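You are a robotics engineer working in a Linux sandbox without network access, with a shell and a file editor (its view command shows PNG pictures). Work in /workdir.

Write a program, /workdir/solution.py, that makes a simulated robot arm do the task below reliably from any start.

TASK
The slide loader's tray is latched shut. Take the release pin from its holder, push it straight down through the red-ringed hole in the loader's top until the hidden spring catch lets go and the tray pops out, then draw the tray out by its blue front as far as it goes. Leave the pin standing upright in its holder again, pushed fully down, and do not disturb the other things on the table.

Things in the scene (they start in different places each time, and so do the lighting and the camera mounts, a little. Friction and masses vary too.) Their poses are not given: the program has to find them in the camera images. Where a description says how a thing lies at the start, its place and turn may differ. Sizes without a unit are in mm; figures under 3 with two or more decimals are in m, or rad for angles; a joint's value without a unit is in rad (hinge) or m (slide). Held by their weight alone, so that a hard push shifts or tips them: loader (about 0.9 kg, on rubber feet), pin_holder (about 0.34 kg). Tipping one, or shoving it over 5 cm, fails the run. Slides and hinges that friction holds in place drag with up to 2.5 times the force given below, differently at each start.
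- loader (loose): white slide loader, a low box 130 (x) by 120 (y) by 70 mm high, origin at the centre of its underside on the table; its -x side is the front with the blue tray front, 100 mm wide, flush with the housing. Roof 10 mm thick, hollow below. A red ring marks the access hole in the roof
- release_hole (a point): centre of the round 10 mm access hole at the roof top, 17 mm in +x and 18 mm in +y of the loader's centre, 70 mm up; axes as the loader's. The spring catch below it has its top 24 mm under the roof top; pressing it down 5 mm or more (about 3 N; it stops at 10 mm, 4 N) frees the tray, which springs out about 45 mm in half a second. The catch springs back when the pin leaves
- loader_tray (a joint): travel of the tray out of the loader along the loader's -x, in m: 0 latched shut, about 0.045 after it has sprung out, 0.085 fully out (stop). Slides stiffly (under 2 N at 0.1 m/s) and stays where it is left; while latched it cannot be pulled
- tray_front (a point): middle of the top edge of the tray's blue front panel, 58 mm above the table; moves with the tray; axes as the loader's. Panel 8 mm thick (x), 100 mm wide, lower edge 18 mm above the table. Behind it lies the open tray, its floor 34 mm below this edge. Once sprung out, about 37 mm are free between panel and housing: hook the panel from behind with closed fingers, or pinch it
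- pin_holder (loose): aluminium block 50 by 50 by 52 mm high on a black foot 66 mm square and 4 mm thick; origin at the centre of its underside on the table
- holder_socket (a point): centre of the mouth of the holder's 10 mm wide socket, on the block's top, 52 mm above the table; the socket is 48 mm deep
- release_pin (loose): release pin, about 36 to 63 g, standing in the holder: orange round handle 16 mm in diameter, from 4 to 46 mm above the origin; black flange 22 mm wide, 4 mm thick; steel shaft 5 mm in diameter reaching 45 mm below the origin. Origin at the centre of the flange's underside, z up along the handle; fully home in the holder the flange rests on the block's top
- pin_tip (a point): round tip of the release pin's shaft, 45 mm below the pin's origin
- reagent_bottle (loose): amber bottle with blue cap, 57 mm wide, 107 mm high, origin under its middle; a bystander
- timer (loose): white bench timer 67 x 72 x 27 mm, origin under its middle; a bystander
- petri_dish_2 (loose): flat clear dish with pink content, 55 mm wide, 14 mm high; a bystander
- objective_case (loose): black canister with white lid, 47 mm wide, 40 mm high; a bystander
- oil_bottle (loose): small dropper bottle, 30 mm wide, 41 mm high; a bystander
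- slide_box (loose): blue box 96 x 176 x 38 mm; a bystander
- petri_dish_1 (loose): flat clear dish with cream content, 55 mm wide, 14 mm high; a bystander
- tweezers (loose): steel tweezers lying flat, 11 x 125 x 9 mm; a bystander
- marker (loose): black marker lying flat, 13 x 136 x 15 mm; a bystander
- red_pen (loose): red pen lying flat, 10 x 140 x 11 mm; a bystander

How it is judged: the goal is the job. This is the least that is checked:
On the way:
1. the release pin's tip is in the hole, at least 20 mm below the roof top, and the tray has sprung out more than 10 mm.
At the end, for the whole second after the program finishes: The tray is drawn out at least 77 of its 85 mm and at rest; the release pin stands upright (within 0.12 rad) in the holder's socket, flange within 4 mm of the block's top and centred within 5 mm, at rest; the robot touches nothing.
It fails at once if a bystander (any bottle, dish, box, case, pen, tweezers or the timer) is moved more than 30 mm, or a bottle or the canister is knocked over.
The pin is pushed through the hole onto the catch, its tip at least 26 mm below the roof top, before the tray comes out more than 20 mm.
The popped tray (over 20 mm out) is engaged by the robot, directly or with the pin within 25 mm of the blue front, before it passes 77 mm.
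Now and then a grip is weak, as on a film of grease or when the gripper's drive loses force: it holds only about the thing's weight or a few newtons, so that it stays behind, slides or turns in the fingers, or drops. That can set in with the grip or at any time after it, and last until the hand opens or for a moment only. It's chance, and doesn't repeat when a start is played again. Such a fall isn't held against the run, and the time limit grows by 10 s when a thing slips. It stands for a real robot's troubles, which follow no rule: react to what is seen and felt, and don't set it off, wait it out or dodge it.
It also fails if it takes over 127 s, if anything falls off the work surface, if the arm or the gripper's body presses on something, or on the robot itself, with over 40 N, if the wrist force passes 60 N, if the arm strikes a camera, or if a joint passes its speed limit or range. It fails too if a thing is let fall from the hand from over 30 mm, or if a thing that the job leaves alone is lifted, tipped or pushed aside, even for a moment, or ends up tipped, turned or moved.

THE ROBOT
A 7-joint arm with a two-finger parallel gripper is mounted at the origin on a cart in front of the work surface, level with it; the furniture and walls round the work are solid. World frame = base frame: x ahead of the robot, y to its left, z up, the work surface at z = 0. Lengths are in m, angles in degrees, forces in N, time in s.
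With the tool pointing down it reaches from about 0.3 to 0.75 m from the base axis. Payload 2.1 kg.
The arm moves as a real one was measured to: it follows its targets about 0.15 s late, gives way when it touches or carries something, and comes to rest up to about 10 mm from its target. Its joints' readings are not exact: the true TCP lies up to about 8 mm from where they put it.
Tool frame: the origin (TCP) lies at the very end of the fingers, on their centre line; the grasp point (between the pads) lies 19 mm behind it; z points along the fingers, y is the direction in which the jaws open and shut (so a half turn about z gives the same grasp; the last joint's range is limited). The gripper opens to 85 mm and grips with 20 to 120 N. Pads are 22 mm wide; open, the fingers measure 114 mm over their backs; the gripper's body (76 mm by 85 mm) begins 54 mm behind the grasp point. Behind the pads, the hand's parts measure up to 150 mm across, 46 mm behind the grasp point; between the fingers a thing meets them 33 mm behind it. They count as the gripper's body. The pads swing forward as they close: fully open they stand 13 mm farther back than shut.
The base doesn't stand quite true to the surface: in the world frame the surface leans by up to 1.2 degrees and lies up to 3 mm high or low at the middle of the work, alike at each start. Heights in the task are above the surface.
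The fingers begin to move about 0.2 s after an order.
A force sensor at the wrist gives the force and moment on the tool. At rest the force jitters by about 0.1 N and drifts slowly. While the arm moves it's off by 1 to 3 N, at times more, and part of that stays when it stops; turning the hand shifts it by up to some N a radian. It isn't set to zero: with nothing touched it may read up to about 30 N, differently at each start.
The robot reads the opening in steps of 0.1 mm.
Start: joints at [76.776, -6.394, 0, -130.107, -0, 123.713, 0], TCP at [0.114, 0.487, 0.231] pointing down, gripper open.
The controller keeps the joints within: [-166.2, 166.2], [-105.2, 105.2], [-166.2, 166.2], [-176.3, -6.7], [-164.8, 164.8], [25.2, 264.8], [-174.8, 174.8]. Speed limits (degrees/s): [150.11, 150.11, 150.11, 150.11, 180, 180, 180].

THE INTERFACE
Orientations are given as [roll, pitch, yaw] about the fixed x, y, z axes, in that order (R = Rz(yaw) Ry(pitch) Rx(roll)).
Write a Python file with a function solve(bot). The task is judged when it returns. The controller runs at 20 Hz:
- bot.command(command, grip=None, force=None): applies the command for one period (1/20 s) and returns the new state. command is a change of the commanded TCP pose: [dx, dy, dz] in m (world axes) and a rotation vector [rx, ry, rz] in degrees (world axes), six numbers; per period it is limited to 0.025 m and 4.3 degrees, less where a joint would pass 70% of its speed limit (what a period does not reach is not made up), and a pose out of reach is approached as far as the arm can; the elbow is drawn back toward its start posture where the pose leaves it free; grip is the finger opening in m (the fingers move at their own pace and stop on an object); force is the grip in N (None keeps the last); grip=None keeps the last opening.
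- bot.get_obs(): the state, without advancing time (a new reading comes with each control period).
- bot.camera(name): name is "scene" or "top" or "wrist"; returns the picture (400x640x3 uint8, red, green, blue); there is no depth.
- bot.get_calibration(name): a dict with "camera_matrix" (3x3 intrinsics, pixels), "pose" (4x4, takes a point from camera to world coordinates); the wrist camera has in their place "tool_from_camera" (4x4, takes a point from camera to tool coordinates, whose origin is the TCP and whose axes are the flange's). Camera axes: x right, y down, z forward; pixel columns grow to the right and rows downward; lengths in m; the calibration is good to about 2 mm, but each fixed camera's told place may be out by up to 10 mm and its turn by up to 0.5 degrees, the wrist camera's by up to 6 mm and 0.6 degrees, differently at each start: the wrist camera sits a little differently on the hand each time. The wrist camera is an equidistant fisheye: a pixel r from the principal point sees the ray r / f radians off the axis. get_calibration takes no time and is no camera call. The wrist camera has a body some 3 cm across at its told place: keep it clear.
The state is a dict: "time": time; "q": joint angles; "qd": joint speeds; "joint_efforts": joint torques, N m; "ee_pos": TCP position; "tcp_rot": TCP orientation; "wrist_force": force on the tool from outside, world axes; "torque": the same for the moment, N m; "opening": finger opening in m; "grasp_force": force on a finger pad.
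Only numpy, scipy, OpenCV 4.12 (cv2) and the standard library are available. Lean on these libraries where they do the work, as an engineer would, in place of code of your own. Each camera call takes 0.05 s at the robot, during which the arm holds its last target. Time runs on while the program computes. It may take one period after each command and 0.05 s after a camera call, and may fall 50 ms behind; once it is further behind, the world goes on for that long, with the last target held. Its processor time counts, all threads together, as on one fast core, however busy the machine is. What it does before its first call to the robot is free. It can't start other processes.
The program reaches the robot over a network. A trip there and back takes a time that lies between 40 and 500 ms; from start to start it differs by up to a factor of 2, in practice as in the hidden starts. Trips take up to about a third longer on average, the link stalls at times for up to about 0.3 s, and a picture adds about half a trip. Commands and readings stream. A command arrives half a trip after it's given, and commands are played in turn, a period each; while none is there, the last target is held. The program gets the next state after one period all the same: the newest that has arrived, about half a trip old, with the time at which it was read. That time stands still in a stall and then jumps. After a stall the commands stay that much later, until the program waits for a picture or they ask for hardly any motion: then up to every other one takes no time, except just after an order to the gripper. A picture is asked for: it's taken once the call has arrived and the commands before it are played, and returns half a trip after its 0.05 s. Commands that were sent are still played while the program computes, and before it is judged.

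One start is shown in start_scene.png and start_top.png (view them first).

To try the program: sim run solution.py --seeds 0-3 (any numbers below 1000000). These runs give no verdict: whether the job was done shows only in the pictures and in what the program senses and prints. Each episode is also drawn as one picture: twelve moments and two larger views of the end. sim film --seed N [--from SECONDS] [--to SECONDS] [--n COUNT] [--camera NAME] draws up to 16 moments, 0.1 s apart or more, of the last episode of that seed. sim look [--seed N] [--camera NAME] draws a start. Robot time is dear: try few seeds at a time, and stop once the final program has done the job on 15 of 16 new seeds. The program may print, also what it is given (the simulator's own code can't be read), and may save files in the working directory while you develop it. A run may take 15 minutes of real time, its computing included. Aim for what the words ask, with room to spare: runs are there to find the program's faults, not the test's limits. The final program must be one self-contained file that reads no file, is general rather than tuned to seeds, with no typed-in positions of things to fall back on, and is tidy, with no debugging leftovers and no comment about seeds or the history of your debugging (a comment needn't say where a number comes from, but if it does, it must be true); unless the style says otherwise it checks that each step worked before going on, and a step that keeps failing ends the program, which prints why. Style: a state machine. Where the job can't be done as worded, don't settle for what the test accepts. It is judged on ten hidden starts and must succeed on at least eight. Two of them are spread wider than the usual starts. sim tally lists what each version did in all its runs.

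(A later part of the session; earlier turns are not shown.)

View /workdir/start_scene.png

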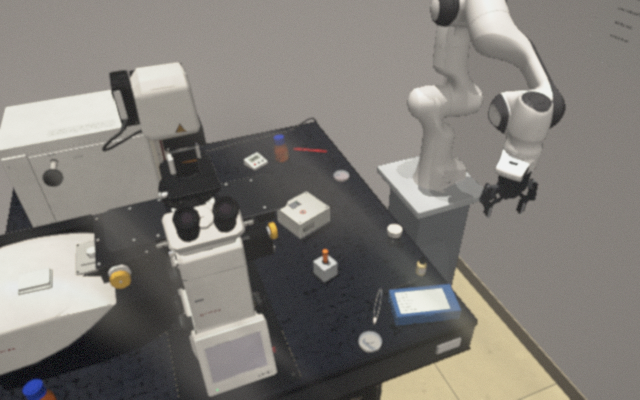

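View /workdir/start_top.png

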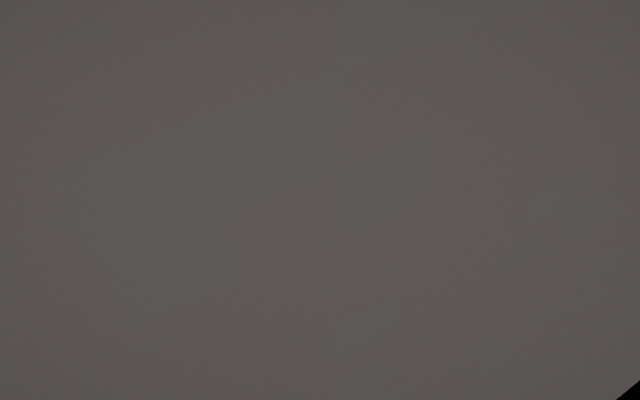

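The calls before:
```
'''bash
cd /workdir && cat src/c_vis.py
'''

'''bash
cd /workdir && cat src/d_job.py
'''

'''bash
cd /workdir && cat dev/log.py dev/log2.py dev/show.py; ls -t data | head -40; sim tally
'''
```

```text
# ---------------------------------------------------------------- pictures and edge fitting

class View:
    """A wrist picture together with the pose it was taken from."""

    CHANNELS = {"light": (1 / 3, 1 / 3, 1 / 3), "red": (1, -0.5, -0.5),
                "orange": (1, 0, -1), "blue": (-1, 0, 1)}

    def __init__(self, image, state, matrix, mount):
        self.image, self.mount, self.opening = image, mount, state["opening"]
        self.focal, self.centre = matrix[0, 0], matrix[:2, 2]
        self.tool = tool_pose(state)
        self.camera = self.tool @ mount
        self.eye = self.camera[:3, 3]
        self.pin = None  # pose of a pin that may hide what lies behind it
        self._channels = {}

    def channel(self, name):
        if name not in self._channels:
            self._channels[name] = self.image.astype("f4") @ np.float32(self.CHANNELS[name])
        return self._channels[name]

    def project(self, points):
        local = (points - self.eye) @ self.camera[:3, :3]
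        off_axis = norm(local[..., :2]) + 1e-12
        scale = self.focal * np.arctan2(off_axis, local[..., 2]) / off_axis
        return local[..., :2] * scale[..., None] + self.centre

    def ray(self, pixel):
        offset = (np.asarray(pixel) - self.centre) / self.focal
        angle = norm(offset)[..., None] + 1e-12
        local = np.concatenate([offset * np.sin(angle) / angle, np.cos(angle)], axis=-1)
        return local @ self.camera[:3, :3].T

    def at_height(self, pixel, height):
        ray = self.ray(pixel)
        return self.eye + ray * (height - self.eye[2]) / ray[..., 2:]

    def sample(self, name, pixels):
        return cv2.remap(self.channel(name), pixels.astype("f4"), None, cv2.INTER_LINEAR)

    def unhidden(self, points):
        """Which points are in the picture and hidden neither by the hand nor by the pin."""
        eye = self.mount[:3, 3]
        sight = apply(np.linalg.inv(self.tool), points) - eye
        near, far = (eye + sight * (x - eye[0]) / np.maximum(sight[:, :1], x - eye[0])
                     for x in (-PAD_HALF_WIDTH, PAD_HALF_WIDTH))
        past_tips = (near[:, 2] > pad_end(self.opening) + 3 * MM) \
            | (eye[0] + sight[:, 0] < -PAD_HALF_WIDTH)
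        in_gap = (abs(near[:, 1]) < self.opening / 2 - MM) & (abs(far[:, 1]) < self.opening / 2 + MM) \
            & (near[:, 2] > -0.070)
        pixels = self.project(points)
        seen = (past_tips | in_gap) & (pixels > 4).all(1) & (pixels < [635, 395]).all(1)
        if self.pin is not None:
            along = np.arange(TIP[2] + SHAFT_RADIUS, HANDLE_TOP, 2 * MM)
            radius = np.select([along < 0, along < 5 * MM], [SHAFT_RADIUS, FLANGE_RADIUS],
                               HANDLE_RADIUS) + 1.5 * MM
            spine = apply(self.pin, along[:, None] * Z) - self.eye
            miss = norm(np.cross(unit(points - self.eye)[:, None], spine))
            seen &= ~((miss < radius) & (norm(spine) < norm(points - self.eye)[:, None])).any(1)
        return seen


# Points on a contour, with tangents that run anticlockwise round the shape as the camera sees
# it. In the channel the shape is "above" or "below" its surroundings, "either", or a thin "line".
Edge = namedtuple("Edge", "points tangents channel kind")
Fit = namedtuple("Fit", "values support")  # support: share of each edge found where it belongs


def segment(start, end, count):
    start, end = np.array(start, float), np.array(end, float)
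    share = (np.arange(count)[:, None] + 0.5) / count
    return start + share * (end - start), np.tile(unit(end - start), (count, 1))


def rectangle(half_x, half_y, height, count):
    corners = np.array([[1, 1, 1], [-1, 1, 1], [-1, -1, 1], [1, -1, 1]]) * [half_x, half_y, height]
    sides = [segment(corners[i - 1], corners[i], count) for i in range(4)]
    return tuple(np.vstack(part) for part in zip(*sides))


def arc(centre, radius, count, middle=0.0, span=2 * np.pi):
    angle = middle + span * ((np.arange(count) + 0.5) / count - 0.5)
    cos, sin = np.cos(angle), np.sin(angle)
    return centre + radius * np.c_[cos, sin, 0 * cos], np.c_[-sin, cos, 0 * cos]


def edge(frame, contour, channel, kind):
    return Edge(apply(frame, contour[0]), contour[1] @ frame[:3, :3].T, channel, kind)


def edge_response(view, contour, reach):
    """The contour's strength at half-pixel steps along its normals, within `reach` pixels."""
    pixels = view.project(contour.points)
    along = unit(view.project(contour.points + 1e-4 * contour.tangents) - pixels)
    outward = np.c_[-along[:, 1], along[:, 0]]
    offsets = np.arange(-reach - 2, reach + 2.1, 0.5)
    grid = pixels[:, None] + offsets[:, None] * outward[:, None]
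    profile = sum(view.sample(contour.channel, grid + k * along[:, None]) for k in (-1, 0, 1)) / 3
    if contour.kind == "line":
        response = profile[:, 4:-4] - (profile[:, :-8] + profile[:, 8:]) / 2
    else:
        drop = profile[:, 2:-6] - profile[:, 6:-2]
        response = {"above": drop, "below": -drop, "either": abs(drop)}[contour.kind]
    return pixels, outward, offsets[4:-4], response


def find_edge(view, contour, reach):
    """The nearest strong match of each contour point: pixel, normal and whether it is there."""
    pixels, outward, offsets, response = edge_response(view, contour, reach)
    peak = (response[:, 1:-1] >= response[:, :-2]) & (response[:, 1:-1] >= response[:, 2:])
    merit = peak * response[:, 1:-1] * np.exp(-0.5 * (offsets[1:-1] / reach) ** 2)
    best = merit.argmax(1) + 1
    before, top, after = (response[np.arange(len(best)), best + k] for k in (-1, 0, 1))
    fraction = (before - after) / (2 * np.minimum(before - 2 * top + after, -1e-6))
    shift = offsets[best] + 0.5 * np.clip(fraction, -1, 1)
    return pixels + shift[:, None] * outward, outward, merit.max(1) > 6


def fit(model, guess, spread, views, reaches=(6, 4, 2.5, 2), masked=True):
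    """Fit `model(values, view) -> edges` to the views, with a Gaussian prior round the guess.

    Bright faces bleed into dark ones; that width, in pixels, is fitted along with the values.
    """
    prior, spread = np.r_[guess, 0.6], np.r_[spread, 0.3]
    values = prior.copy()
    for reach in reaches:
        matches = []
        for view in views:
            for contour in model(values[:-1], view):
                found, outward, present = find_edge(view, contour, reach)
                seen = view.unhidden(contour.points) if masked else np.ones(len(found), bool)
                bleed = {"above": 1, "below": -1}.get(contour.kind, 0) * (contour.channel == "light")
                matches.append((found, outward, present & seen, seen, np.full(len(found), bleed)))
        found, outward, present, seen, bleed = map(np.concatenate, zip(*matches))

        def misfit(v):
            pixels = [view.project(np.vstack([e.points for e in model(v[:-1], view)]))
                      for view in views]
            return ((np.vstack(pixels) - found) * outward).sum(1) + bleed * v[-1]

        error = misfit(values)
        slope = np.array([misfit(values + 1e-3 * step) - error for step in np.diag(spread)]).T / 1e-3
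        step = np.zeros(len(values))
        for _ in range(5):
            weight = present / (1 + ((error + slope @ step) / (0.25 * reach)) ** 2)
            step = -np.linalg.solve(slope.T * weight @ slope + np.eye(len(values)),
                                    slope.T * weight @ error + (values - prior) / spread)
        values = values + step * spread
    agrees = present & (abs(error + slope @ step) < 1.1)
    owner = np.repeat(np.arange(len(matches)), [len(m[0]) for m in matches])
    support = np.bincount(owner, agrees) / np.maximum(np.bincount(owner, seen), 3)
    return Fit(values[:-1], support.reshape(len(views), -1)[-1])


# ---------------------------------------------------------------- shapes

def pad_edges(frame, opening):
    """The grey sides of the finger pads that face the camera; `frame` is the tool's."""
    x, tip, inner = -PAD_HALF_WIDTH, pad_end(opening), opening / 2 + 1.3 * MM
    front, back = tip - 3 * MM, tip - 29 * MM
    left = segment([x, inner, back], [x, inner, front], 12)
    right = segment([x, -inner, front], [x, -inner, back], 12)
    end = segment([x, -inner - 4.5 * MM, tip], [x, -inner + 1 * MM, tip], 8)
    return [edge(frame, left, "light", "above"), edge(frame, right, "light", "above"),
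            edge(frame, end, "light", "below")]


def loader_edges(frame):
    return [edge(frame, rectangle(*ROOF_HALF, HOLE[2], 16), "light", "above"),
            edge(frame, arc(HOLE, RING_RADIUS, 36), "red", "line")]


def block_edge(frame):
    return edge(frame, rectangle(BLOCK_HALF, BLOCK_HALF, SOCKET[2], 10), "light", "above")


def socket_edges(frame):
    return [block_edge(frame), edge(frame, arc(SOCKET, BORE_RADIUS, 20), "light", "below")]


def panel_edge(frame, travel, view):
    """The long edge of the blue front's top that stands out against what is beyond it."""
    front = -ROOF_HALF[0] - travel
    if apply(np.linalg.inv(frame), view.eye)[0] > front + PANEL_THICKNESS / 2:
        x, y = front, 0.045
    else:
        x, y = front + PANEL_THICKNESS, -0.045
    return edge(frame, segment([x, y, PANEL_TOP], [x, -y, PANEL_TOP], 30), "blue", "above")


def pin_facing(frame, view):
    """The pin's frame, spun so that its x points to the camera's side, and the camera in it."""
    eye = apply(np.linalg.inv(frame), view.eye)
    return frame @ flat_pose(0, 0, 0, np.arctan2(eye[1], eye[0])), np.r_[norm(eye[:2]), 0, eye[2]]


def flanks(radius, low, high, eye, count):
    """The two straight outlines of a cylinder."""
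    x = radius ** 2 / max(eye[0], 2 * radius)
    y = np.sqrt(radius ** 2 - x ** 2)
    sides = segment([x, y, low], [x, y, high], count), segment([x, -y, high], [x, -y, low], count)
    return tuple(np.vstack(part) for part in zip(*sides))


def rim(radius, height, facing, eye, count):
    """The outline of a cylinder's end that faces up (`facing` 1) or down (-1)."""
    side = np.sign(eye[2] - height)
    points, tangents = arc(height * Z, radius, count, np.pi * (side == facing), 2.2)
    return points, tangents * side


def handle_edges(frame, view):
    """The handle's flanks, its cap, the dark groove under the cap, and the flange."""
    frame, eye = pin_facing(frame, view)
    groove = arc(GROOVE_HEIGHT * Z, HANDLE_RADIUS, 12, 0, 1.8)
    return [edge(frame, flanks(HANDLE_RADIUS, 0.012, 0.038, eye, 8), "orange", "above"),
            edge(frame, rim(CAP_RADIUS, HANDLE_TOP, 1, eye, 10), "orange", "above"),
            edge(frame, groove, "blue", "line"),
            edge(frame, rim(FLANGE_RADIUS, 0, -1, eye, 12), "light", "below")]


def shaft_edges(frame, view):
    """The shaft's two flanks and its round tip."""
    frame, eye = pin_facing(frame, view)
    ball = TIP + SHAFT_RADIUS * Z
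    sight = unit(eye - ball)
    end = pose(np.c_[np.cross(Y, sight), Y, sight], ball)
    sides = zip(*(np.split(part, 2) for part in flanks(SHAFT_RADIUS, ball[2], -0.024, eye, 8)))
    return [*(edge(frame, side, "light", "either") for side in sides),
            edge(frame @ end, arc(0, SHAFT_RADIUS, 5, 0, 1.6), "light", "either")]


# ---------------------------------------------------------------- finding things

def calibrate_mount(opened, closed):
    """The camera's true pose on the hand, from where it sees the finger pads."""
    eye = opened.mount[:3, 3]

    def correction(v):
        return pose(turn(v[3:]), eye - turn(v[3:]) @ eye + v[:3])

    def model(v, view):
        return pad_edges(view.tool @ correction(v), view.opening)

    # The dark seam between the shut pads, and then their tips, give the first guess.
    left, right, _ = model(np.zeros(6), closed)
    seam = np.minimum(edge_response(closed, left, 22)[3].mean(0),
                      edge_response(closed, right, 22)[3].mean(0)[::-1])
    pixel = norm(eye + [PAD_HALF_WIDTH, 0, 0.022]) / closed.focal
    guess = -(seam.argmax() / 2 - 22) * pixel * np.eye(6)[1]
    _, _, offsets, response = edge_response(closed, model(guess, closed)[2], 20)
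    guess[0] = -offsets[response.mean(0).argmax()] * pixel
    result = fit(model, guess, [5 * MM] * 3 + [0.007] * 3, [opened, closed],
                 (5, 4, 3, 2, 2), masked=False)
    if result.support.mean() < 0.6:
        raise StepFailed("the finger pads are not seen where they belong")
    return np.linalg.inv(correction(result.values)) @ opened.mount


def outline_contrast(view, inner, outer):
    inside, outside = (view.sample("light", view.project(p)) for p in (inner, outer))
    return np.clip(inside - outside, -60, 60).mean(1)


def spot_loader(view):
    """x, y, z and yaw of a red ring with the roof's outline round it, or None."""
    cell = 1.5 * MM
    grid = np.stack(np.meshgrid(np.arange(0.28, 0.78, cell), np.arange(-0.45, 0.45, cell),
                                HOLE[2], indexing="ij"), axis=-1)[:, :, 0]
    red = np.maximum(view.sample("red", view.project(grid)), 0)
    red = np.minimum(cv2.morphologyEx(red, cv2.MORPH_TOPHAT, np.ones((5, 5), "u1")), 25)
    radius = np.hypot(*np.mgrid[-12:13, -12:13]) * cell
    inner, ring, outer = (np.exp(-((radius - RING_RADIUS - d * MM) / (2 * MM)) ** 2)
                          for d in (-6, 0, 6))
    score = cv2.filter2D(red, -1, ring / ring.sum() - (inner + outer) / (inner + outer).sum())
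    peaks = np.argwhere((score == cv2.dilate(score, np.ones((15, 15), "u1"))) & (score > 2))
    yaws = np.radians(np.arange(-180, 180, 2))
    turns = np.array([turn(-yaw * Z) for yaw in yaws])
    outlines = [(rectangle(*np.add(ROOF_HALF, m), HOLE[2], 10)[0] - HOLE) @ turns
                for m in (-5 * MM, 5 * MM)]
    best, best_merit = None, 0
    for peak in sorted(map(tuple, peaks), key=lambda p: -score[p])[:6]:
        contrast = outline_contrast(view, grid[peak] + outlines[0], grid[peak] + outlines[1])
        k = contrast.argmax()
        if contrast[k] > 28 and contrast[k] * score[peak] > best_merit:
            best, best_merit = np.r_[grid[peak] - HOLE @ turns[k], yaws[k]], contrast[k] * score[peak]
    return best


def orange_mask(view):
    red, green, blue = cv2.split(view.image.astype("f4"))
    mask = (red - blue > 35) & (blue < 0.5 * red) & (green - blue > 0.15 * red) & (green < 0.9 * red)
    return cv2.morphologyEx(mask.astype("u1"), cv2.MORPH_CLOSE, np.ones((3, 3), "u1"))


def orange_patches(view, height):
    """Pixel and place, if at `height`, of each lone orange patch of about the handle's size."""
    mask = orange_mask(view)
    count, groups = cv2.connectedComponents(cv2.dilate(mask, np.ones((5, 5), "u1")))
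    rows, columns = np.nonzero(mask)
    for group in range(1, count):
        pixels = np.c_[columns, rows][groups[rows, columns] == group]
        point = view.at_height(pixels.mean(0), height)
        area = len(pixels) * (norm(point - view.eye) / view.focal) ** 2
        if 100e-6 < area < 1400e-6 and view.ray(pixels.mean(0))[2] < 0 and 0.25 < norm(point) < 0.8:
            yield pixels.mean(0), point


def spot_holder(view):
    """x, y, z and yaw of an orange handle with the block's top under it, or None."""
    shifts = np.arange(-12, 13, 3) * MM
    trials = np.stack(np.meshgrid(shifts, shifts, 0, np.radians(np.arange(-45, 45, 9))),
                      axis=-1).reshape(-1, 4)
    turns = np.array([turn(-yaw * Z) for yaw in trials[:, 3]])
    outlines = [rectangle(BLOCK_HALF + m, BLOCK_HALF + m, SOCKET[2], 5)[0] @ turns
                + trials[:, None, :3] for m in (-3 * MM, 3 * MM)]
    best, best_contrast = None, 22
    for _, point in orange_patches(view, SOCKET[2] + HANDLE_MIDDLE[2]):
        foot = point * [1, 1, 0]
        contrast = outline_contrast(view, foot + outlines[0], foot + outlines[1])
        if contrast.max() > best_contrast:
            best, best_contrast = trials[contrast.argmax()] + np.r_[foot, 0], contrast.max()
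    return best


WIDE_SEARCH = (14, 10, 6, 4, 2.5, 2)


def fit_loader(guess, views, height_doubt=8 * MM):
    result = fit(lambda v, view: loader_edges(flat_pose(*v)), guess,
                 [0.015, 0.015, height_doubt, 0.1], views, WIDE_SEARCH)
    if result.support.min() < 0.4:
        raise StepFailed("the loader is not seen clearly")
    return result.values


def fit_holder(guess, views, height_doubt=8 * MM):
    """The holder with the pin standing in it."""
    def model(v, view):
        frame = flat_pose(*v[:4])
        return [block_edge(frame), *handle_edges(shifted(frame, SOCKET + [*v[4:], 0]), view)]

    result = fit(model, np.r_[guess, 0, 0], [0.015, 0.015, height_doubt, 0.2, 2 * MM, 2 * MM],
                 views, WIDE_SEARCH)
    if result.support[0] < 0.35 or result.support[1:].mean() < 0.4:
        raise StepFailed("the holder with the pin is not seen clearly")
    return result.values[:4], result.values[4:]


def fit_mouth(edges, guess, views, height_doubt=0.3 * MM):
    """Correct the place of the loader or the holder, as seen past the pin."""
    result = fit(lambda v, view: edges(flat_pose(*v)), guess, [8 * MM, 8 * MM, height_doubt, 0.04],
                 views, WIDE_SEARCH)
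    if result.support.max() < 0.5:
        raise StepFailed("the opening is not seen past the pin")
    return result.values


def tray_travel(loader, view):
    """How far the blue front stands out of the loader; 0 if it is not seen outside."""
    frame = flat_pose(*loader)
    travels = np.arange(0.012, TRAY_STROKE + 0.012, MM)
    strength = [np.percentile(edge_response(view, panel_edge(frame, t, view), 0)[3], 60)
                for t in travels]
    if max(strength) < 15:
        return 0.0
    return fit(lambda v, view: [panel_edge(frame, v[0], view)], [travels[np.argmax(strength)]],
               [3 * MM], [view], (3, 2)).values[0]


def handle_overlap(view, mask, frame):
    """Intersection over union of the handle's outline and the orange round about it."""
    rims = [arc(z * Z, HANDLE_RADIUS, 12)[0] for z in (FLANGE_TOP, HANDLE_TOP)]
    outline = view.project(apply(frame, np.vstack(rims)))
    corner = np.clip(outline.mean(0).astype(int) - 70, 0, [500, 260])
    seen = mask[corner[1]:corner[1] + 140, corner[0]:corner[0] + 140]
    drawn = np.zeros_like(seen)
    cv2.fillConvexPoly(drawn, cv2.convexHull(np.int32(np.round(outline - corner))), 1)
    return np.count_nonzero(drawn & seen) / max(np.count_nonzero(drawn | seen), 1)


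def nudged(frame, v):
    """The pin's frame moved by v[:3] and turned about the handle's middle by v[3:], own axes."""
    rotation = turn([v[3], v[4], 0])
    return frame @ pose(rotation, v[:3] + HANDLE_MIDDLE - rotation @ HANDLE_MIDDLE)


def shaft_contrast(view, frame):
    """How clearly both flanks of the shaft show, both darker or both brighter than beyond."""
    drops = [edge_response(view, side._replace(kind="above"), 0)[3].mean()
             for side in shaft_edges(frame, view)[:2]]
    return abs(drops[0] + drops[1]) - abs(drops[0] - drops[1])


def fit_held(view, held, with_shaft, trusted):
    """The pin's pose in the tool frame, given the last one, and whether its shaft was found.

    The pin's y runs along the jaws. Unless the last pose is `trusted` and still fits, a wide
    search allows for sliding and turning in the fingers.
    """
    def attempt(guess, spread, reaches):
        def model(v, view):
            frame = view.tool @ nudged(guess, v)
            return handle_edges(frame, view) + (shaft_edges(frame, view) if with_shaft else [])

        result = fit(model, np.zeros(5), spread, [view], reaches)
        return nudged(guess, result.values), result.support

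    found, support = attempt(held, [0.4 * MM, 0.7 * MM, 2 * MM, 0.01, 0.01], (5, 3, 2, 2))
    if not trusted or support[2:].min() < 0.5:
        mask = orange_mask(view)
        trials = [nudged(held, np.array([0, 0, slide * MM, 0, np.radians(tilt)]))
                  for tilt in range(-30, 31, 5) for slide in range(-39, 22, 3)]
        guess = max(trials, key=lambda trial: handle_overlap(view, mask, view.tool @ trial)
                    - 0.3 * angle_between(trial[:3, 2], held[:3, 2]))
        if with_shaft:
            trials = [nudged(guess, np.array([0, 0, 0, skew, 0])) for skew in np.arange(-15, 16) / 100]
            guess = max(trials, key=lambda trial: shaft_contrast(view, view.tool @ trial))
        wide = attempt(guess, [1.5 * MM, 1.0 * MM, 5 * MM, 0.04, 0.08], (8, 5, 3, 2, 2))
        if wide[1].sum() > support.sum() + (0.8 if trusted else -0.2):
            found, support = wide
    if support[:4].mean() < 0.45:
        raise StepFailed("the pin is not seen between the fingers")
    return found, with_shaft and support[4:6].min() > 0.4


def crossing(views, pixels):
    """Where the rays through a pixel of each of two views meet, and by how much they miss."""
    rays = [view.ray(pixel) for view, pixel in zip(views, pixels)]
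    depths = np.linalg.lstsq(np.c_[rays[0], -rays[1]], views[1].eye - views[0].eye, rcond=None)[0]
    first, second = (view.eye + depth * ray for view, depth, ray in zip(views, depths, rays))
    return second, norm(second - first)


def fit_loose_pin(views, middle):
    """The pose of a pin at any tilt, from two views and its handle's middle, or None."""
    def along(axis):
        return pose(swing(Z, axis), middle - HANDLE_MIDDLE[2] * axis)

    masks = [orange_mask(view) for view in views]
    axes = [turn(np.radians(bearing) * Z) @ turn(np.radians(tilt) * Y) @ Z
            for tilt in (0, 10, 20, 30, 90) for bearing in range(0, 360, 10 if tilt > 30 else 30)]
    axis = max(axes, key=lambda a: sum(handle_overlap(view, mask, along(a))
                                       for view, mask in zip(views, masks)))
    lying = axis[2] < 0.6  # then the shaft shows, and tells which end is which
    results = []
    for guess in [along(axis), along(-axis)] if lying else [along(axis)]:
        def model(v, view):
            frame = nudged(guess, v)
            return handle_edges(frame, view) + (shaft_edges(frame, view) if lying else [])

        result = fit(model, np.zeros(5), [4 * MM] * 3 + [0.08] * 2, views, (5, 4, 3, 2, 2))
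        if result.support[:3].mean() > 0.45:
            results.append((result.support[3:6].sum(), nudged(guess, result.values)))
    return max(results, key=lambda r: r[0])[1] if results else None
```

```text
# ---------------------------------------------------------------- the job

GRIP_FORCE = 60.0
PIN_WEIGHT = 0.5
APPROACH_OPENING = 0.042
EMPTY_OPENING = 0.011   # below this the handle cannot be between the pads
GRIP_HEIGHT = 0.010     # of the finger tips above the pin's origin
TRAVEL_HEIGHT = 0.135   # of the empty hand, over everything on the table
CARRY_HEIGHT = 0.040    # of the pin's tip above the roof
HOOK_DEPTH = 0.013      # of the finger tips below the blue front's top
LEAN = np.pi / 4        # of the hand against a pin that it has picked up lying
WRIST_RANGE = np.radians(160)
MAX_FAILURES = 3        # of any one state
ALONG_FINGERS = np.diag([1.0, -1.0, -1.0])  # a pin's axes in the tool frame, gripped from above


class Job:
    """The state machine. Each state does one step, checks it and returns the next state."""

    def __init__(self, bot):
        self.arm = Arm(bot)
        calibration = bot.get_calibration("wrist")
        self.matrix, self.mount = calibration["camera_matrix"], calibration["tool_from_camera"]
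        self.loader = self.holder = None  # x, y, z, yaw
        self.pin = None                   # world pose of the pin when it is not in the hand
        self.gripped = self.held = None   # its pose in the hand: as gripped, and as last seen
        self.attitude = None              # hand rotation from which the pin is set upright
        self.tip_seen = False             # whether the tip itself was measured in this grip
        self.free_force = None            # wrist force with the pin hanging free
        self.saved_places = None          # loader and holder, kept while the hand leans
        self.unlatched = False
        self.pull_margin = 0.004
        self.failures = Counter()

    def run(self):
        after_failure = {
            self.measure_loader: self.survey, self.measure_holder: self.survey,
            self.grasp: self.find_pin, self.lift: self.find_pin,
            self.press_catch: self.enter_hole, self.seat_pin: self.enter_socket,
            self.check_pin: self.find_pin, self.draw_tray: self.check_tray}
        state = self.calibrate
        while state:
            try:
                state = state()
            except StepFailed as failure:
                self.failures[state] += 1
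                print(f"{state.__name__}: {failure}")
                if self.failures[state] >= MAX_FAILURES:
                    print(f"Giving up: {state.__name__} failed {MAX_FAILURES} times.")
                    return
                lost = isinstance(failure, PinLost)
                state = self.find_pin if lost else after_failure.get(state, state)
        print("Done: the tray is out and the pin is back in its holder.")

    # -- helpers

    @property
    def hole(self):
        return apply(flat_pose(*self.loader), HOLE)

    @property
    def socket(self):
        return apply(flat_pose(*self.holder), SOCKET)

    @property
    def tip(self):
        return apply(self.arm.pose @ self.held, TIP)

    @property
    def leaning(self):
        return self.saved_places is not None

    @property
    def grip_is_weak(self):
        return self.arm.state["grasp_force"] < GRIP_FORCE / 3

    def look(self, settled=False):
        if settled:
            self.arm.settle()
        image = self.arm.picture()
        return View(image, self.arm.state, self.matrix, self.mount)

    def fly(self, goal):
        """Take the empty hand to a pose above the things on the table."""
        here = self.arm.pose if self.arm.at_rest else self.arm.reference
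        if here[2, 3] < TRAVEL_HEIGHT - 0.02:
            self.arm.move(shifted(here, (TRAVEL_HEIGHT - here[2, 3]) * Z), 0.12)
        self.arm.move(goal)

    def close_on_pin(self, pin):
        """Grip the pin, which is at the world pose `pin` between the pads."""
        for _ in range(4):
            self.arm.close_gently(2 * HANDLE_RADIUS, GRIP_FORCE)
            opening = self.arm.state["opening"]
            if not EMPTY_OPENING < opening < 2 * HANDLE_RADIUS + 2 * MM:
                raise PinLost(f"the fingers closed to {opening / MM:.0f} mm")
            if not self.grip_is_weak:
                break
            print("The grip feels weak; gripping again.")
            self.arm.grip_and_wait(2 * HANDLE_RADIUS + 10 * MM)
        else:
            raise PinLost("the grip stays weak")
        # The pads centre the handle and square it up.
        held = np.linalg.inv(self.arm.pose) @ pin
        axis = unit(held[:3, 2] * [1, 0, 1])
        origin = apply(held, HANDLE_MIDDLE) * [1, 0, 1] - HANDLE_MIDDLE[2] * axis
        self.gripped = self.held = pose(np.c_[np.cross(-Y, axis), -Y, axis], origin)
        self.attitude = self.arm.reference[:3, :3]
        self.arm.load, self.tip_seen = PIN_WEIGHT, False

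    def let_go(self):
        """Open the fingers and draw them back off the handle."""
        self.arm.grip_and_wait(APPROACH_OPENING)
        self.arm.load, self.held = 0.0, None
        if self.leaning:
            (self.loader, self.holder), self.saved_places = self.saved_places, None
        here = self.arm.pose
        if here[2, 3] < TRAVEL_HEIGHT:
            self.arm.move(shifted(here, -0.055 * here[:3, 2]), 0.08)

    def see_pin(self, with_shaft=False):
        """Look at the pin in the hand. Returns the view and how far its tip has slipped."""
        view = self.look()
        if view.opening < EMPTY_OPENING:
            raise PinLost("the pin has dropped out of the fingers")
        view.opening = max(view.opening, 2 * HANDLE_RADIUS + MM)
        trusted = self.tip_seen or not (with_shaft and self.leaning)
        self.held, shaft_found = fit_held(view, self.gripped, with_shaft, trusted)
        view.pin = view.tool @ self.held
        slip = norm(apply(self.held, TIP) - apply(self.gripped, TIP))
        if slip > 3 * MM and trusted:
            print(f"The pin has shifted {slip / MM:.0f} mm in the fingers.")
        if slip > 3 * MM or shaft_found:
            self.gripped, self.tip_seen = self.held, shaft_found
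        return view, slip

    def upright_at(self, tip):
        """The hand's pose that holds the pin upright with its tip at the given place."""
        rotation = swing(self.attitude @ self.gripped[:3, 2], Z) @ self.attitude
        return pose(rotation, tip - rotation @ apply(self.held, TIP))

    def raise_pin(self):
        """Lift the pin until it is seen to hang at the carrying height."""
        height = self.hole[2] + CARRY_HEIGHT
        for _ in range(3):
            self.see_pin()
            if self.tip[2] > height - 8 * MM:
                return
            self.arm.move(shifted(self.arm.pose, (height - self.tip[2]) * Z), 0.07)
        raise PinLost("the pin does not come up")

    def enter(self, place, edges, mouth_at, misses):
        """Put the pin's tip into the bore at `mouth_at` of the thing at `place`.

        The place is corrected on the way, from where the thing's `edges` are seen.
        """
        views = []

        def sight_mouth(with_shaft):
            views.append(self.see_pin(with_shaft)[0])
            if self.leaning:  # a leaning arm reads heights differently
                place[:] = fit_mouth(edges, place, views, 4 * MM)
            place[:] = fit_mouth(edges, place, views[-1:])
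            return apply(flat_pose(*place), mouth_at)

        self.raise_pin()
        above = np.r_[apply(flat_pose(*place), mouth_at)[:2], self.hole[2] + CARRY_HEIGHT]
        if norm(self.tip - above) > 0.01:
            self.arm.move(self.upright_at(above), 0.2)
        # The shaft is measured where it shows against the plain face round the bore.
        mouth = sight_mouth(with_shaft=mouth_at is HOLE)
        if not self.tip_seen:
            self.arm.move(self.upright_at(mouth + 0.024 * Z), 0.1)
            mouth = sight_mouth(with_shaft=True)
        self.arm.move(self.upright_at(mouth + 8 * MM * Z), 0.07)
        mouth = sight_mouth(with_shaft=False)
        # A miss most likely lies along the line of sight, so later tries aim to either side.
        sight = unit((mouth - views[-1].eye) * [1, 1, 0])
        aim = mouth + [0, 2.2 * MM, -2.2 * MM][misses % 3] * sight
        if norm((self.tip - aim)[:2]) > 0.9 * MM:
            self.arm.place(self.upright_at(aim + 5 * MM * Z), 0.07, 0.9 * MM)
        self.free_force = self.arm.force
        self.arm.move(self.upright_at(aim - 9 * MM * Z), 0.03)
        self.see_pin()
        if self.arm.force[2] - self.free_force[2] > 2.5 or self.tip[2] > mouth[2] - 4 * MM:
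            raise StepFailed("the pin's tip does not go in")

    # -- states

    def calibrate(self):
        if self.arm.state["opening"] < FULL_OPENING - MM:
            self.arm.move(shifted(self.arm.pose, -0.03 * X))
            self.arm.grip_and_wait(FULL_OPENING)
        opened = self.look()
        self.arm.grip_and_wait(0.0, GRIP_FORCE)
        self.mount = calibrate_mount(opened, self.look())
        return self.survey

    def overviews(self):
        """Views of the whole work area: from its middle, then from either side."""
        self.arm.grip(FULL_OPENING)
        for y in (0.0, -0.2, 0.2):
            self.fly(displaced(hand_down([0.45, y, 0.31]), np.r_[0, 0, 0, 0, -0.15, 0]))
            yield self.look()

    def survey(self):
        self.loader = self.holder = None
        doubts = self.failures[self.measure_loader] + self.failures[self.measure_holder]
        for count, view in enumerate(self.overviews()):
            if count < doubts:
                continue
            self.loader = spot_loader(view) if self.loader is None else self.loader
            self.holder = spot_holder(view) if self.holder is None else self.holder
            if self.loader is not None and self.holder is not None:
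                return self.measure_loader
        raise StepFailed(f"no {'loader' if self.loader is None else 'pin in a holder'} in sight")

    def measure_loader(self):
        side, views = np.sign(self.holder[1] - self.loader[1]), []
        for offset in (-0.035, 0.035):
            self.fly(hand_down([self.loader[0], self.loader[1] + side * offset, 0.19]))
            views.append(self.look(settled=True))
            self.loader = fit_loader(self.loader, views)
        return self.measure_holder

    def measure_holder(self):
        side, views = np.sign(self.holder[1] - self.loader[1]), []
        for offset in ([0, -side * 0.065, 0.155], [0, 0, TRAVEL_HEIGHT]):
            self.fly(hand_down(self.holder[:3] + offset))
            views.append(self.look(settled=True))
            self.holder, off_centre = fit_holder(self.holder, views)
        self.pin = flat_pose(*self.socket + [*off_centre, 0], 0)
        return self.draw_tray if self.unlatched else self.grasp

    def grasp(self):
        """Grip the standing pin from above, along its axis."""
        def hand(height):
            return pose(swing(Z, self.pin[:3, 2]) @ ALONG_FINGERS, apply(self.pin, height * Z))

        self.arm.grip(APPROACH_OPENING)
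        if norm(twist(self.arm.pose, hand(HANDLE_TOP + 0.03))[:2]) > 8 * MM:
            self.fly(hand(HANDLE_TOP + 0.03))
        self.arm.move(hand(GRIP_HEIGHT + MM), 0.07, 6.0)
        result = fit(lambda v, view: handle_edges(shifted(self.pin, v), view), np.zeros(3),
                     [2 * MM, 2 * MM, 0.1 * MM], [self.look()], (8, 5, 3, 2))
        if result.support.mean() < 0.5:
            raise PinLost("the handle is not between the fingers")
        self.pin = shifted(self.pin, result.values)
        if norm(twist(self.arm.pose, hand(GRIP_HEIGHT))[:3] * [0.4, 1, 0.4]) > MM:
            self.arm.place(hand(GRIP_HEIGHT), 0.07, 0.8 * MM)
        self.close_on_pin(self.pin)
        return self.lift

    def lift(self):
        """Draw the pin out of the socket or the hole, checking early that it comes along."""
        axis = self.arm.pose[:3, :3] @ self.held[:3, 2]
        self.arm.move(shifted(self.arm.pose, 0.018 * axis), 0.05)
        if self.see_pin()[1] > 8 * MM or self.grip_is_weak:
            raise PinLost("the grip gives way as the pin is drawn out")
        height = self.hole[2] + CARRY_HEIGHT
        self.arm.move(shifted(self.arm.pose, (height - self.tip[2]) * axis), 0.08)
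        return self.enter_socket if self.unlatched else self.enter_hole

    def enter_hole(self):
        self.enter(self.loader, loader_edges, HOLE, self.failures[self.enter_hole])
        return self.press_catch

    def press_catch(self):
        """Push down, a little harder each time, until the tray is seen to have sprung out."""
        for extra in (0.003, 0.006, 0.008):
            goal = self.upright_at(self.hole - (CATCH_STOP + extra) * Z)
            self.arm.move(goal, 0.03)
            self.arm.settle()
            view, _ = self.see_pin()
            if tray_travel(self.loader, view) > 0.020:
                self.unlatched = True
                return self.lift
        raise StepFailed("the tray does not spring out")

    def enter_socket(self):
        self.enter(self.holder, socket_edges, SOCKET, self.failures[self.enter_socket])
        return self.seat_pin

    def seat_pin(self):
        """Push the pin down until its flange bears on the block, then let go."""
        for extra in (0.003, 0.006, 0.009):
            self.arm.move(self.upright_at(self.socket + TIP - extra * Z), 0.035)
            self.see_pin()
            bears = self.arm.force[2] - self.free_force[2] > 1.2
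            if bears and self.tip[2] < self.socket[2] + TIP[2] + 4 * MM:
                self.let_go()
                return self.check_pin
        raise StepFailed("the pin does not seat")

    def check_pin(self):
        self.fly(hand_down(self.holder[:3] + TRAVEL_HEIGHT * Z))
        self.holder, off_centre = fit_holder(self.holder, [self.look()], 0.3 * MM)
        if norm(off_centre) > 3.5 * MM:
            raise PinLost("the pin does not stand in the socket")
        self.pin = flat_pose(*self.socket + [*off_centre, 0], 0)
        return self.draw_tray if self.unlatched else self.grasp

    def behind_panel(self, travel, height):
        """The hand's pose with the shut fingers against the back of the blue front."""
        x = -ROOF_HALF[0] - travel + PANEL_THICKNESS + PAD_HALF_WIDTH
        yaw = (self.loader[3] + np.pi / 2) % np.pi - np.pi / 2
        return hand_down(apply(flat_pose(*self.loader), np.array([x, 0, height])), yaw)

    def draw_tray(self):
        """Hook the blue front from behind with the shut fingers and pull it to its stop."""
        self.fly(self.behind_panel(0.038, TRAVEL_HEIGHT))
        self.arm.grip(0.0)
        self.arm.move(self.behind_panel(0.038, HOLE[2] + 0.018), 0.1)
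        travel = tray_travel(self.loader, self.look())
        play = travel - PANEL_THICKNESS - 2 * PAD_HALF_WIDTH
        if play < 3 * MM or self.arm.state["opening"] > 2 * MM:
            raise StepFailed("there is no room for the fingers behind the blue front")
        start, height = travel - min(play / 2, 8 * MM), PANEL_TOP - HOOK_DEPTH
        above = self.behind_panel(start, HOLE[2] + 0.010)
        if norm(twist(self.arm.pose, above)[:2]) > min(play / 4, 3 * MM):
            self.arm.place(above, 0.07, 1.5 * MM)
        free = self.arm.force
        self.arm.move(self.behind_panel(start, height), 0.045, 5.0)
        self.arm.settle()
        if self.arm.force[2] - free[2] > 3:
            raise StepFailed("the fingers do not go down behind the blue front")
        self.arm.move(self.behind_panel(TRAY_STROKE + self.pull_margin, height), 0.025)
        self.arm.settle()
        self.pull_margin += 0.003
        self.arm.move(self.behind_panel(TRAY_STROKE - 0.014, height), 0.03)
        return self.check_tray

    def check_tray(self):
        self.fly(self.behind_panel(-0.030, 0.19))
        self.arm.grip_and_wait(FULL_OPENING)
        view = self.look()
        self.loader = fit_loader(self.loader, [view], 0.3 * MM)
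        travel = tray_travel(self.loader, view)
        print(f"The tray is {travel / MM:.0f} mm out.")
        if travel > TRAY_STROKE - 3 * MM:
            return None
        self.failures[self.check_tray] += 1
        if self.failures[self.check_tray] >= MAX_FAILURES:
            raise StepFailed("the tray does not come out fully")
        return self.draw_tray

    def find_pin(self):
        """Look for the pin, first round the hand and then everywhere, and see how it lies."""
        self.arm.settle()
        self.let_go()
        near = self.arm.pose[:3, 3].copy()

        def lookouts():
            self.arm.grip(FULL_OPENING)
            self.fly(hand_down([np.clip(near[0] + 0.03, 0.4, 0.58), near[1], 0.24]))
            yield self.look()
            yield from self.overviews()

        for view in lookouts():
            patches = orange_patches(view, SOCKET[2] + HANDLE_MIDDLE[2])
            for pixel, point in sorted(patches, key=lambda patch: norm(patch[1] - near))[:2]:
                if norm((point - self.socket)[:2]) < 6 * MM and not self.failures[self.check_pin]:
                    return self.check_pin
                self.pin = self.study(view, pixel)
                if self.pin is None:
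                    continue
                if norm(self.pin[:3, 3] - self.socket) < 6 * MM:
                    return self.measure_holder
                standing = angle_between(self.pin[:3, 2], Z) < np.radians(35)
                return self.grasp if standing else self.pick_up_lying
        raise StepFailed("the pin is nowhere to be seen")

    def study(self, first, pixel):
        """The pose of the pin, if that is what the orange patch at the pixel is, or None."""
        middle = first.at_height(pixel, 0.04)
        views, pixels = [first], [pixel]
        for offset in (-0.04, 0.04):
            side = offset * np.sign(middle[1] - first.eye[1])
            self.fly(hand_down([min(middle[0] + 0.02, 0.62), middle[1] + side, 0.16]))
            view = self.look(settled=True)
            matches = [(*crossing([views[-1], view], [pixels[-1], patch]), patch)
                       for patch, _ in orange_patches(view, middle[2])]
            matches = [m for m in matches if m[1] < 0.015 and norm(m[0] - middle) < 0.12]
            if not matches:
                return None
            middle, _, patch = min(matches, key=lambda m: m[1])
            views, pixels = views + [view], pixels + [patch]
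        return fit_loose_pin(views[1:], middle)

    def pick_up_lying(self):
        """Grip the lying pin's handle from above, its tip to the camera's side."""
        middle, axis = apply(self.pin, HANDLE_MIDDLE), self.pin[:3, 2]
        bearing = np.arctan2(middle[1], middle[0])
        yaw = (np.arctan2(axis[1], axis[0]) - bearing + np.pi) % (2 * np.pi) - np.pi
        yaw = bearing + np.clip(yaw, -WRIST_RANGE, WRIST_RANGE)
        self.arm.grip(APPROACH_OPENING)
        self.fly(hand_down([*middle[:2], TRAVEL_HEIGHT], yaw))
        self.arm.move(hand_down(middle + 0.035 * Z, yaw), 0.1, 6.0)
        result = fit(lambda v, view: handle_edges(shifted(self.pin, v), view)[:3], np.zeros(3),
                     [5 * MM, 5 * MM, 0.3 * MM], [self.look()], WIDE_SEARCH)
        if result.support.mean() < 0.4:
            raise PinLost("the pin no longer lies where it was seen")
        self.pin = shifted(self.pin, result.values)
        self.arm.move(hand_down(apply(self.pin, HANDLE_MIDDLE) - 5 * MM * Z, yaw), 0.05, 6.0)
        self.arm.settle()
        self.close_on_pin(self.pin)
        self.arm.move(shifted(self.arm.pose, 0.015 * Z), 0.06)
        self.arm.settle()
        if self.arm.state["opening"] < EMPTY_OPENING or self.grip_is_weak:
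            self.let_go()
            raise StepFailed("the grip gives way as the pin is picked up")
        return self.lean_hand

    def lean_hand(self):
        """Lay the pin on the loader's roof and, keeping it caged, take it again at a lean.

        Leaning the hand as far the other way then stands the pin upright.
        """
        if self.held is None:
            raise PinLost("the pin was let go")
        side = np.sign(self.holder[1] - self.loader[1])
        down = hand_down(np.zeros(3), side * np.pi / 2)[:3, :3]
        roof = apply(flat_pose(*self.loader), np.array([-0.025, 0, HOLE[2]])) + side * 0.02 * Y
        lying = roof + (HANDLE_RADIUS + FLANGE_RADIUS) / 2 * Z

        def level_at(middle):
            rotation = swing(down @ self.held[:3, 2], side * Y) @ down
            return pose(rotation, middle - rotation @ apply(self.held, HANDLE_MIDDLE))

        self.fly(level_at(lying + 0.055 * Z))
        self.see_pin()
        self.arm.move(level_at(lying - MM * Z), 0.06)
        self.arm.settle()
        self.arm.grip_and_wait(2 * HANDLE_RADIUS + 5 * MM)
        self.arm.load, self.held = 0.0, None
        # The pads' lower corners end up resting on the roof, which fixes the pin's height in them.
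        aslant, corner = down @ turn(-LEAN * Y), PAD_HALF_WIDTH * np.sin(LEAN) * Z
        self.arm.move(pose(aslant, roof + corner + 3 * MM * Z), 0.2)
        self.arm.move(pose(aslant, roof + corner - 2 * MM * Z), 0.03)
        self.arm.settle()
        middle = np.r_[lying[:2], self.arm.pose[2, 3] + (lying - roof - corner)[2]]
        self.close_on_pin(pose(swing(Z, side * Y), middle - HANDLE_MIDDLE[2] * side * Y))
        self.saved_places = self.saved_places or (self.loader.copy(), self.holder.copy())
        self.attitude = down @ turn(LEAN * Y)
        self.arm.move(shifted(self.arm.pose, 0.08 * Z), 0.12)
        self.arm.move(self.upright_at(self.hole + (CARRY_HEIGHT + 0.005) * Z))
        return self.enter_socket if self.unlatched else self.enter_hole


def solve(bot):
    Job(bot).run()
```

```text

import pickle as _pk, os as _os, time as _tm, traceback as _tb
np.set_printoptions(precision=2,suppress=True,linewidth=170)
class _Rec:
    def __init__(s,bot): s.b=bot; s.log=[]; s.shots=[]; s.notes=[]
    def command(s,c,grip=None,force=None):
        st=s.b.command(c,grip=grip,force=force); s.log.append((np.array(c),grip,st,_ARM[0].reference.copy() if _ARM else None)); return st
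    def get_obs(s): return s.b.get_obs()
    def get_calibration(s,n): return s.b.get_calibration(n)
    def camera(s,n):
        im=s.b.camera(n); s.shots.append((n,im,s.b.get_obs())); return im
_ARM=[]
_ai=Arm.__init__
def _ainit(self,bot): _ai(self,bot); _ARM.append(self)
Arm.__init__=_ainit
_FITS=[]
_fit=fit
def fit(model,guess,spread,views,*a,**k):
    r=_fit(model,guess,spread,views,*a,**k); v=views[-1]
    idx=[i for i,s in enumerate(_R[0].shots) if s[1] is v.image]
    _FITS.append((idx[0],[v.project(e.points[v.unhidden(e.points)] if k.get('masked',True) else e.points) for e in model(r.values,v)],r.values,r.support,v.mount))
    if _VERB: print(f'   fit#{idx[0]} {model.__qualname__.split(".<")[0]}',r.values*1e3,r.support)
    return r
_VERB=True
_R=[]
_solve=solve
def solve(bot):
    r=_Rec(bot); _R.append(r)
    try: _solve(r)
    except Exception: print(_tb.format_exc())
    name=f'r{int(_tm.time())%100000}_{_os.getpid()}'
    _pk.dump(dict(log=r.log,shots=r.shots,fits=_FITS,cal=bot.get_calibration('wrist')),open(f'/workdir/data/{name}.pkl','wb')); print('saved',name)

_VERB=False
def _wrap(name):
    f=getattr(Job,name)
    def g(self,*a,**k):
        t=self.arm.state['time']
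        try: return f(self,*a,**k)
        finally:
            x=''
            if name in('measure_loader','enter_hole','check_tray'): x=f'L{self.loader*1e3}'
            if name in('measure_holder','enter_socket','check_pin'): x=f'H{self.holder*1e3}'
            if self.held is not None:
                x+=f' tip-in-tool{apply(self.held,TIP)*1e3}'
                if name in('enter_hole','press_catch'): x+=f' rel{(self.tip-self.hole)*1e3} F{self.arm.force-(0 if self.free_force is None else self.free_force)}'
                if name in('enter_socket',): x+=f' rel{(self.tip-self.socket)*1e3} F{self.arm.force-(0 if self.free_force is None else self.free_force)}'
            if name=='check_pin': x+=f' off{(self.pin[:3,3]-self.socket)*1e3}'
            if name=='find_pin' and self.pin is not None: x+=f' pin{self.pin[:3,3]*1e3} {self.pin[:3,2]}'
            print(f"[{t:.1f}-{self.arm.state['time']:.1f}] {name} #{len(_R[0].shots)-1} {x}")
    g.__name__=name; setattr(Job,name,g)
for _n in 'calibrate survey measure_loader measure_holder grasp lift enter_hole press_catch enter_socket seat_pin check_pin draw_tray check_tray find_pin pick_up_lying lean_hand'.split(): _wrap(_n)
import pickle,sys,cv2,numpy as np
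f=sys.argv[1];D=pickle.load(open(f'data/{f}.pkl','rb'))
mode=sys.argv[2]; idx=[int(a) for a in sys.argv[3:]] or range(len(D['shots']))
out=[]
for i in idx:
    n,im,s=D['shots'][i]; im=im[:,:,::-1]
    x0,y0,w,h,sc={'f':(0,0,640,400,1),'z':(200,160,160,160,3),'m':(140,100,280,240,2)}[mode[0]]
    im=cv2.resize(im[y0:y0+h,x0:x0+w],None,fx=sc,fy=sc,interpolation=cv2.INTER_CUBIC)
    if 'n' not in mode:
      for k,pts,*_ in D['fits']:
        if k==i:
            for P in pts:
                for u in P: cv2.circle(im,tuple(np.round((u-[x0,y0]+.5)*sc-.5).astype(int)),1 if sc>1 else 0,(0,255,0),-1)
    cv2.putText(im,f"{i} t={s['time']:.1f}",(3,14),0,.5,(0,200,255)); out.append(im)
c=1920//out[0].shape[1]
while len(out)%c: out.append(0*out[0])
cv2.imwrite('m.png',np.vstack([np.hstack(out[i:i+c]) for i in range(0,len(out),c)]))
r20667_2773.pkl
r20642_2778.pkl
r20605_2772.pkl
r20587_2769.pkl
r20229_2609.pkl
r20090_2604.pkl
r20086_2606.pkl
r20057_2602.pkl
r19335_2428.pkl
r19284_2425.pkl
r18949_2325.pkl
r18943_2326.pkl
r18741_2221.pkl
r18732_2224.pkl
r18720_2222.pkl
r18539_2077.pkl
r18508_2080.pkl
r18502_2078.pkl
r18325_2081.pkl
r17980_1897.pkl
r17954_1899.pkl
r17933_1901.pkl
r17193_1663.pkl
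id.pkl
s1252_1.pkl
s1253_0.pkl
versions 1-3: 4 runs
version 4, dev/try.py: 1 runs, on seeds 1; peak wrist force 4 N, highest fall 0 mm, largest shift of a thing to be left alone 0 mm
version 5, dev/try.py: 3 runs, on seeds 2,4-5; peak wrist force 11 N, highest fall 0 mm, largest shift of a thing to be left alone 0 mm
version 6, dev/try.py: 4 runs, on seeds 7-10; peak wrist force 8 N, highest fall 0 mm, largest shift of a thing to be left alone 0 mm
version 7, dev/try.py: 3 runs, on seeds 2,4,8; peak wrist force 6 N, highest fall 0 mm, largest shift of a thing to be left alone 0 mm
version 8, dev/try_enter_hole_12.py: 2 runs, on seeds 9,11; peak wrist force 2 N, highest fall 81 mm, largest shift of a thing to be left alone 0 mm
version 9, dev/try_enter_hole_12.py: 2 runs, on seeds 9,11; peak wrist force 8 N, highest fall 89 mm, largest shift of a thing to be left alone 0 mm
version 10, dev/try_enter_socket_30.py: 2 runs, on seeds 12-13; peak wrist force 8 N, highest fall 81 mm, largest shift of a thing to be left alone 0 mm
version 11, dev/try_enter_hole_30.py: 2 runs, on seeds 9,11; peak wrist force 5 N, highest fall 92 mm, largest shift of a thing to be left alone 0 mm
version 12, dev/try_enter_hole_62.py: 1 runs, on seeds 15; peak wrist force 5 N, highest fall 20 mm, largest shift of a thing to be left alone 0 mm
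version 13, dev/try_lift_1.py: 1 runs, on seeds 14; peak wrist force 7 N, highest fall 1 mm, largest shift of a thing to be left alone 0 mm
version 14, dev/try_enter_hole_30.py: 1 runs, on seeds 17; peak wrist force 7 N, highest fall 62 mm, largest shift of a thing to be left alone 0 mm
version 15, dev/try_enter_socket_28.py: 1 runs, on seeds 16; peak wrist force 8 N, highest fall 91 mm, largest shift of a thing to be left alone 1 mm
The program as it stands hasn't run.
```

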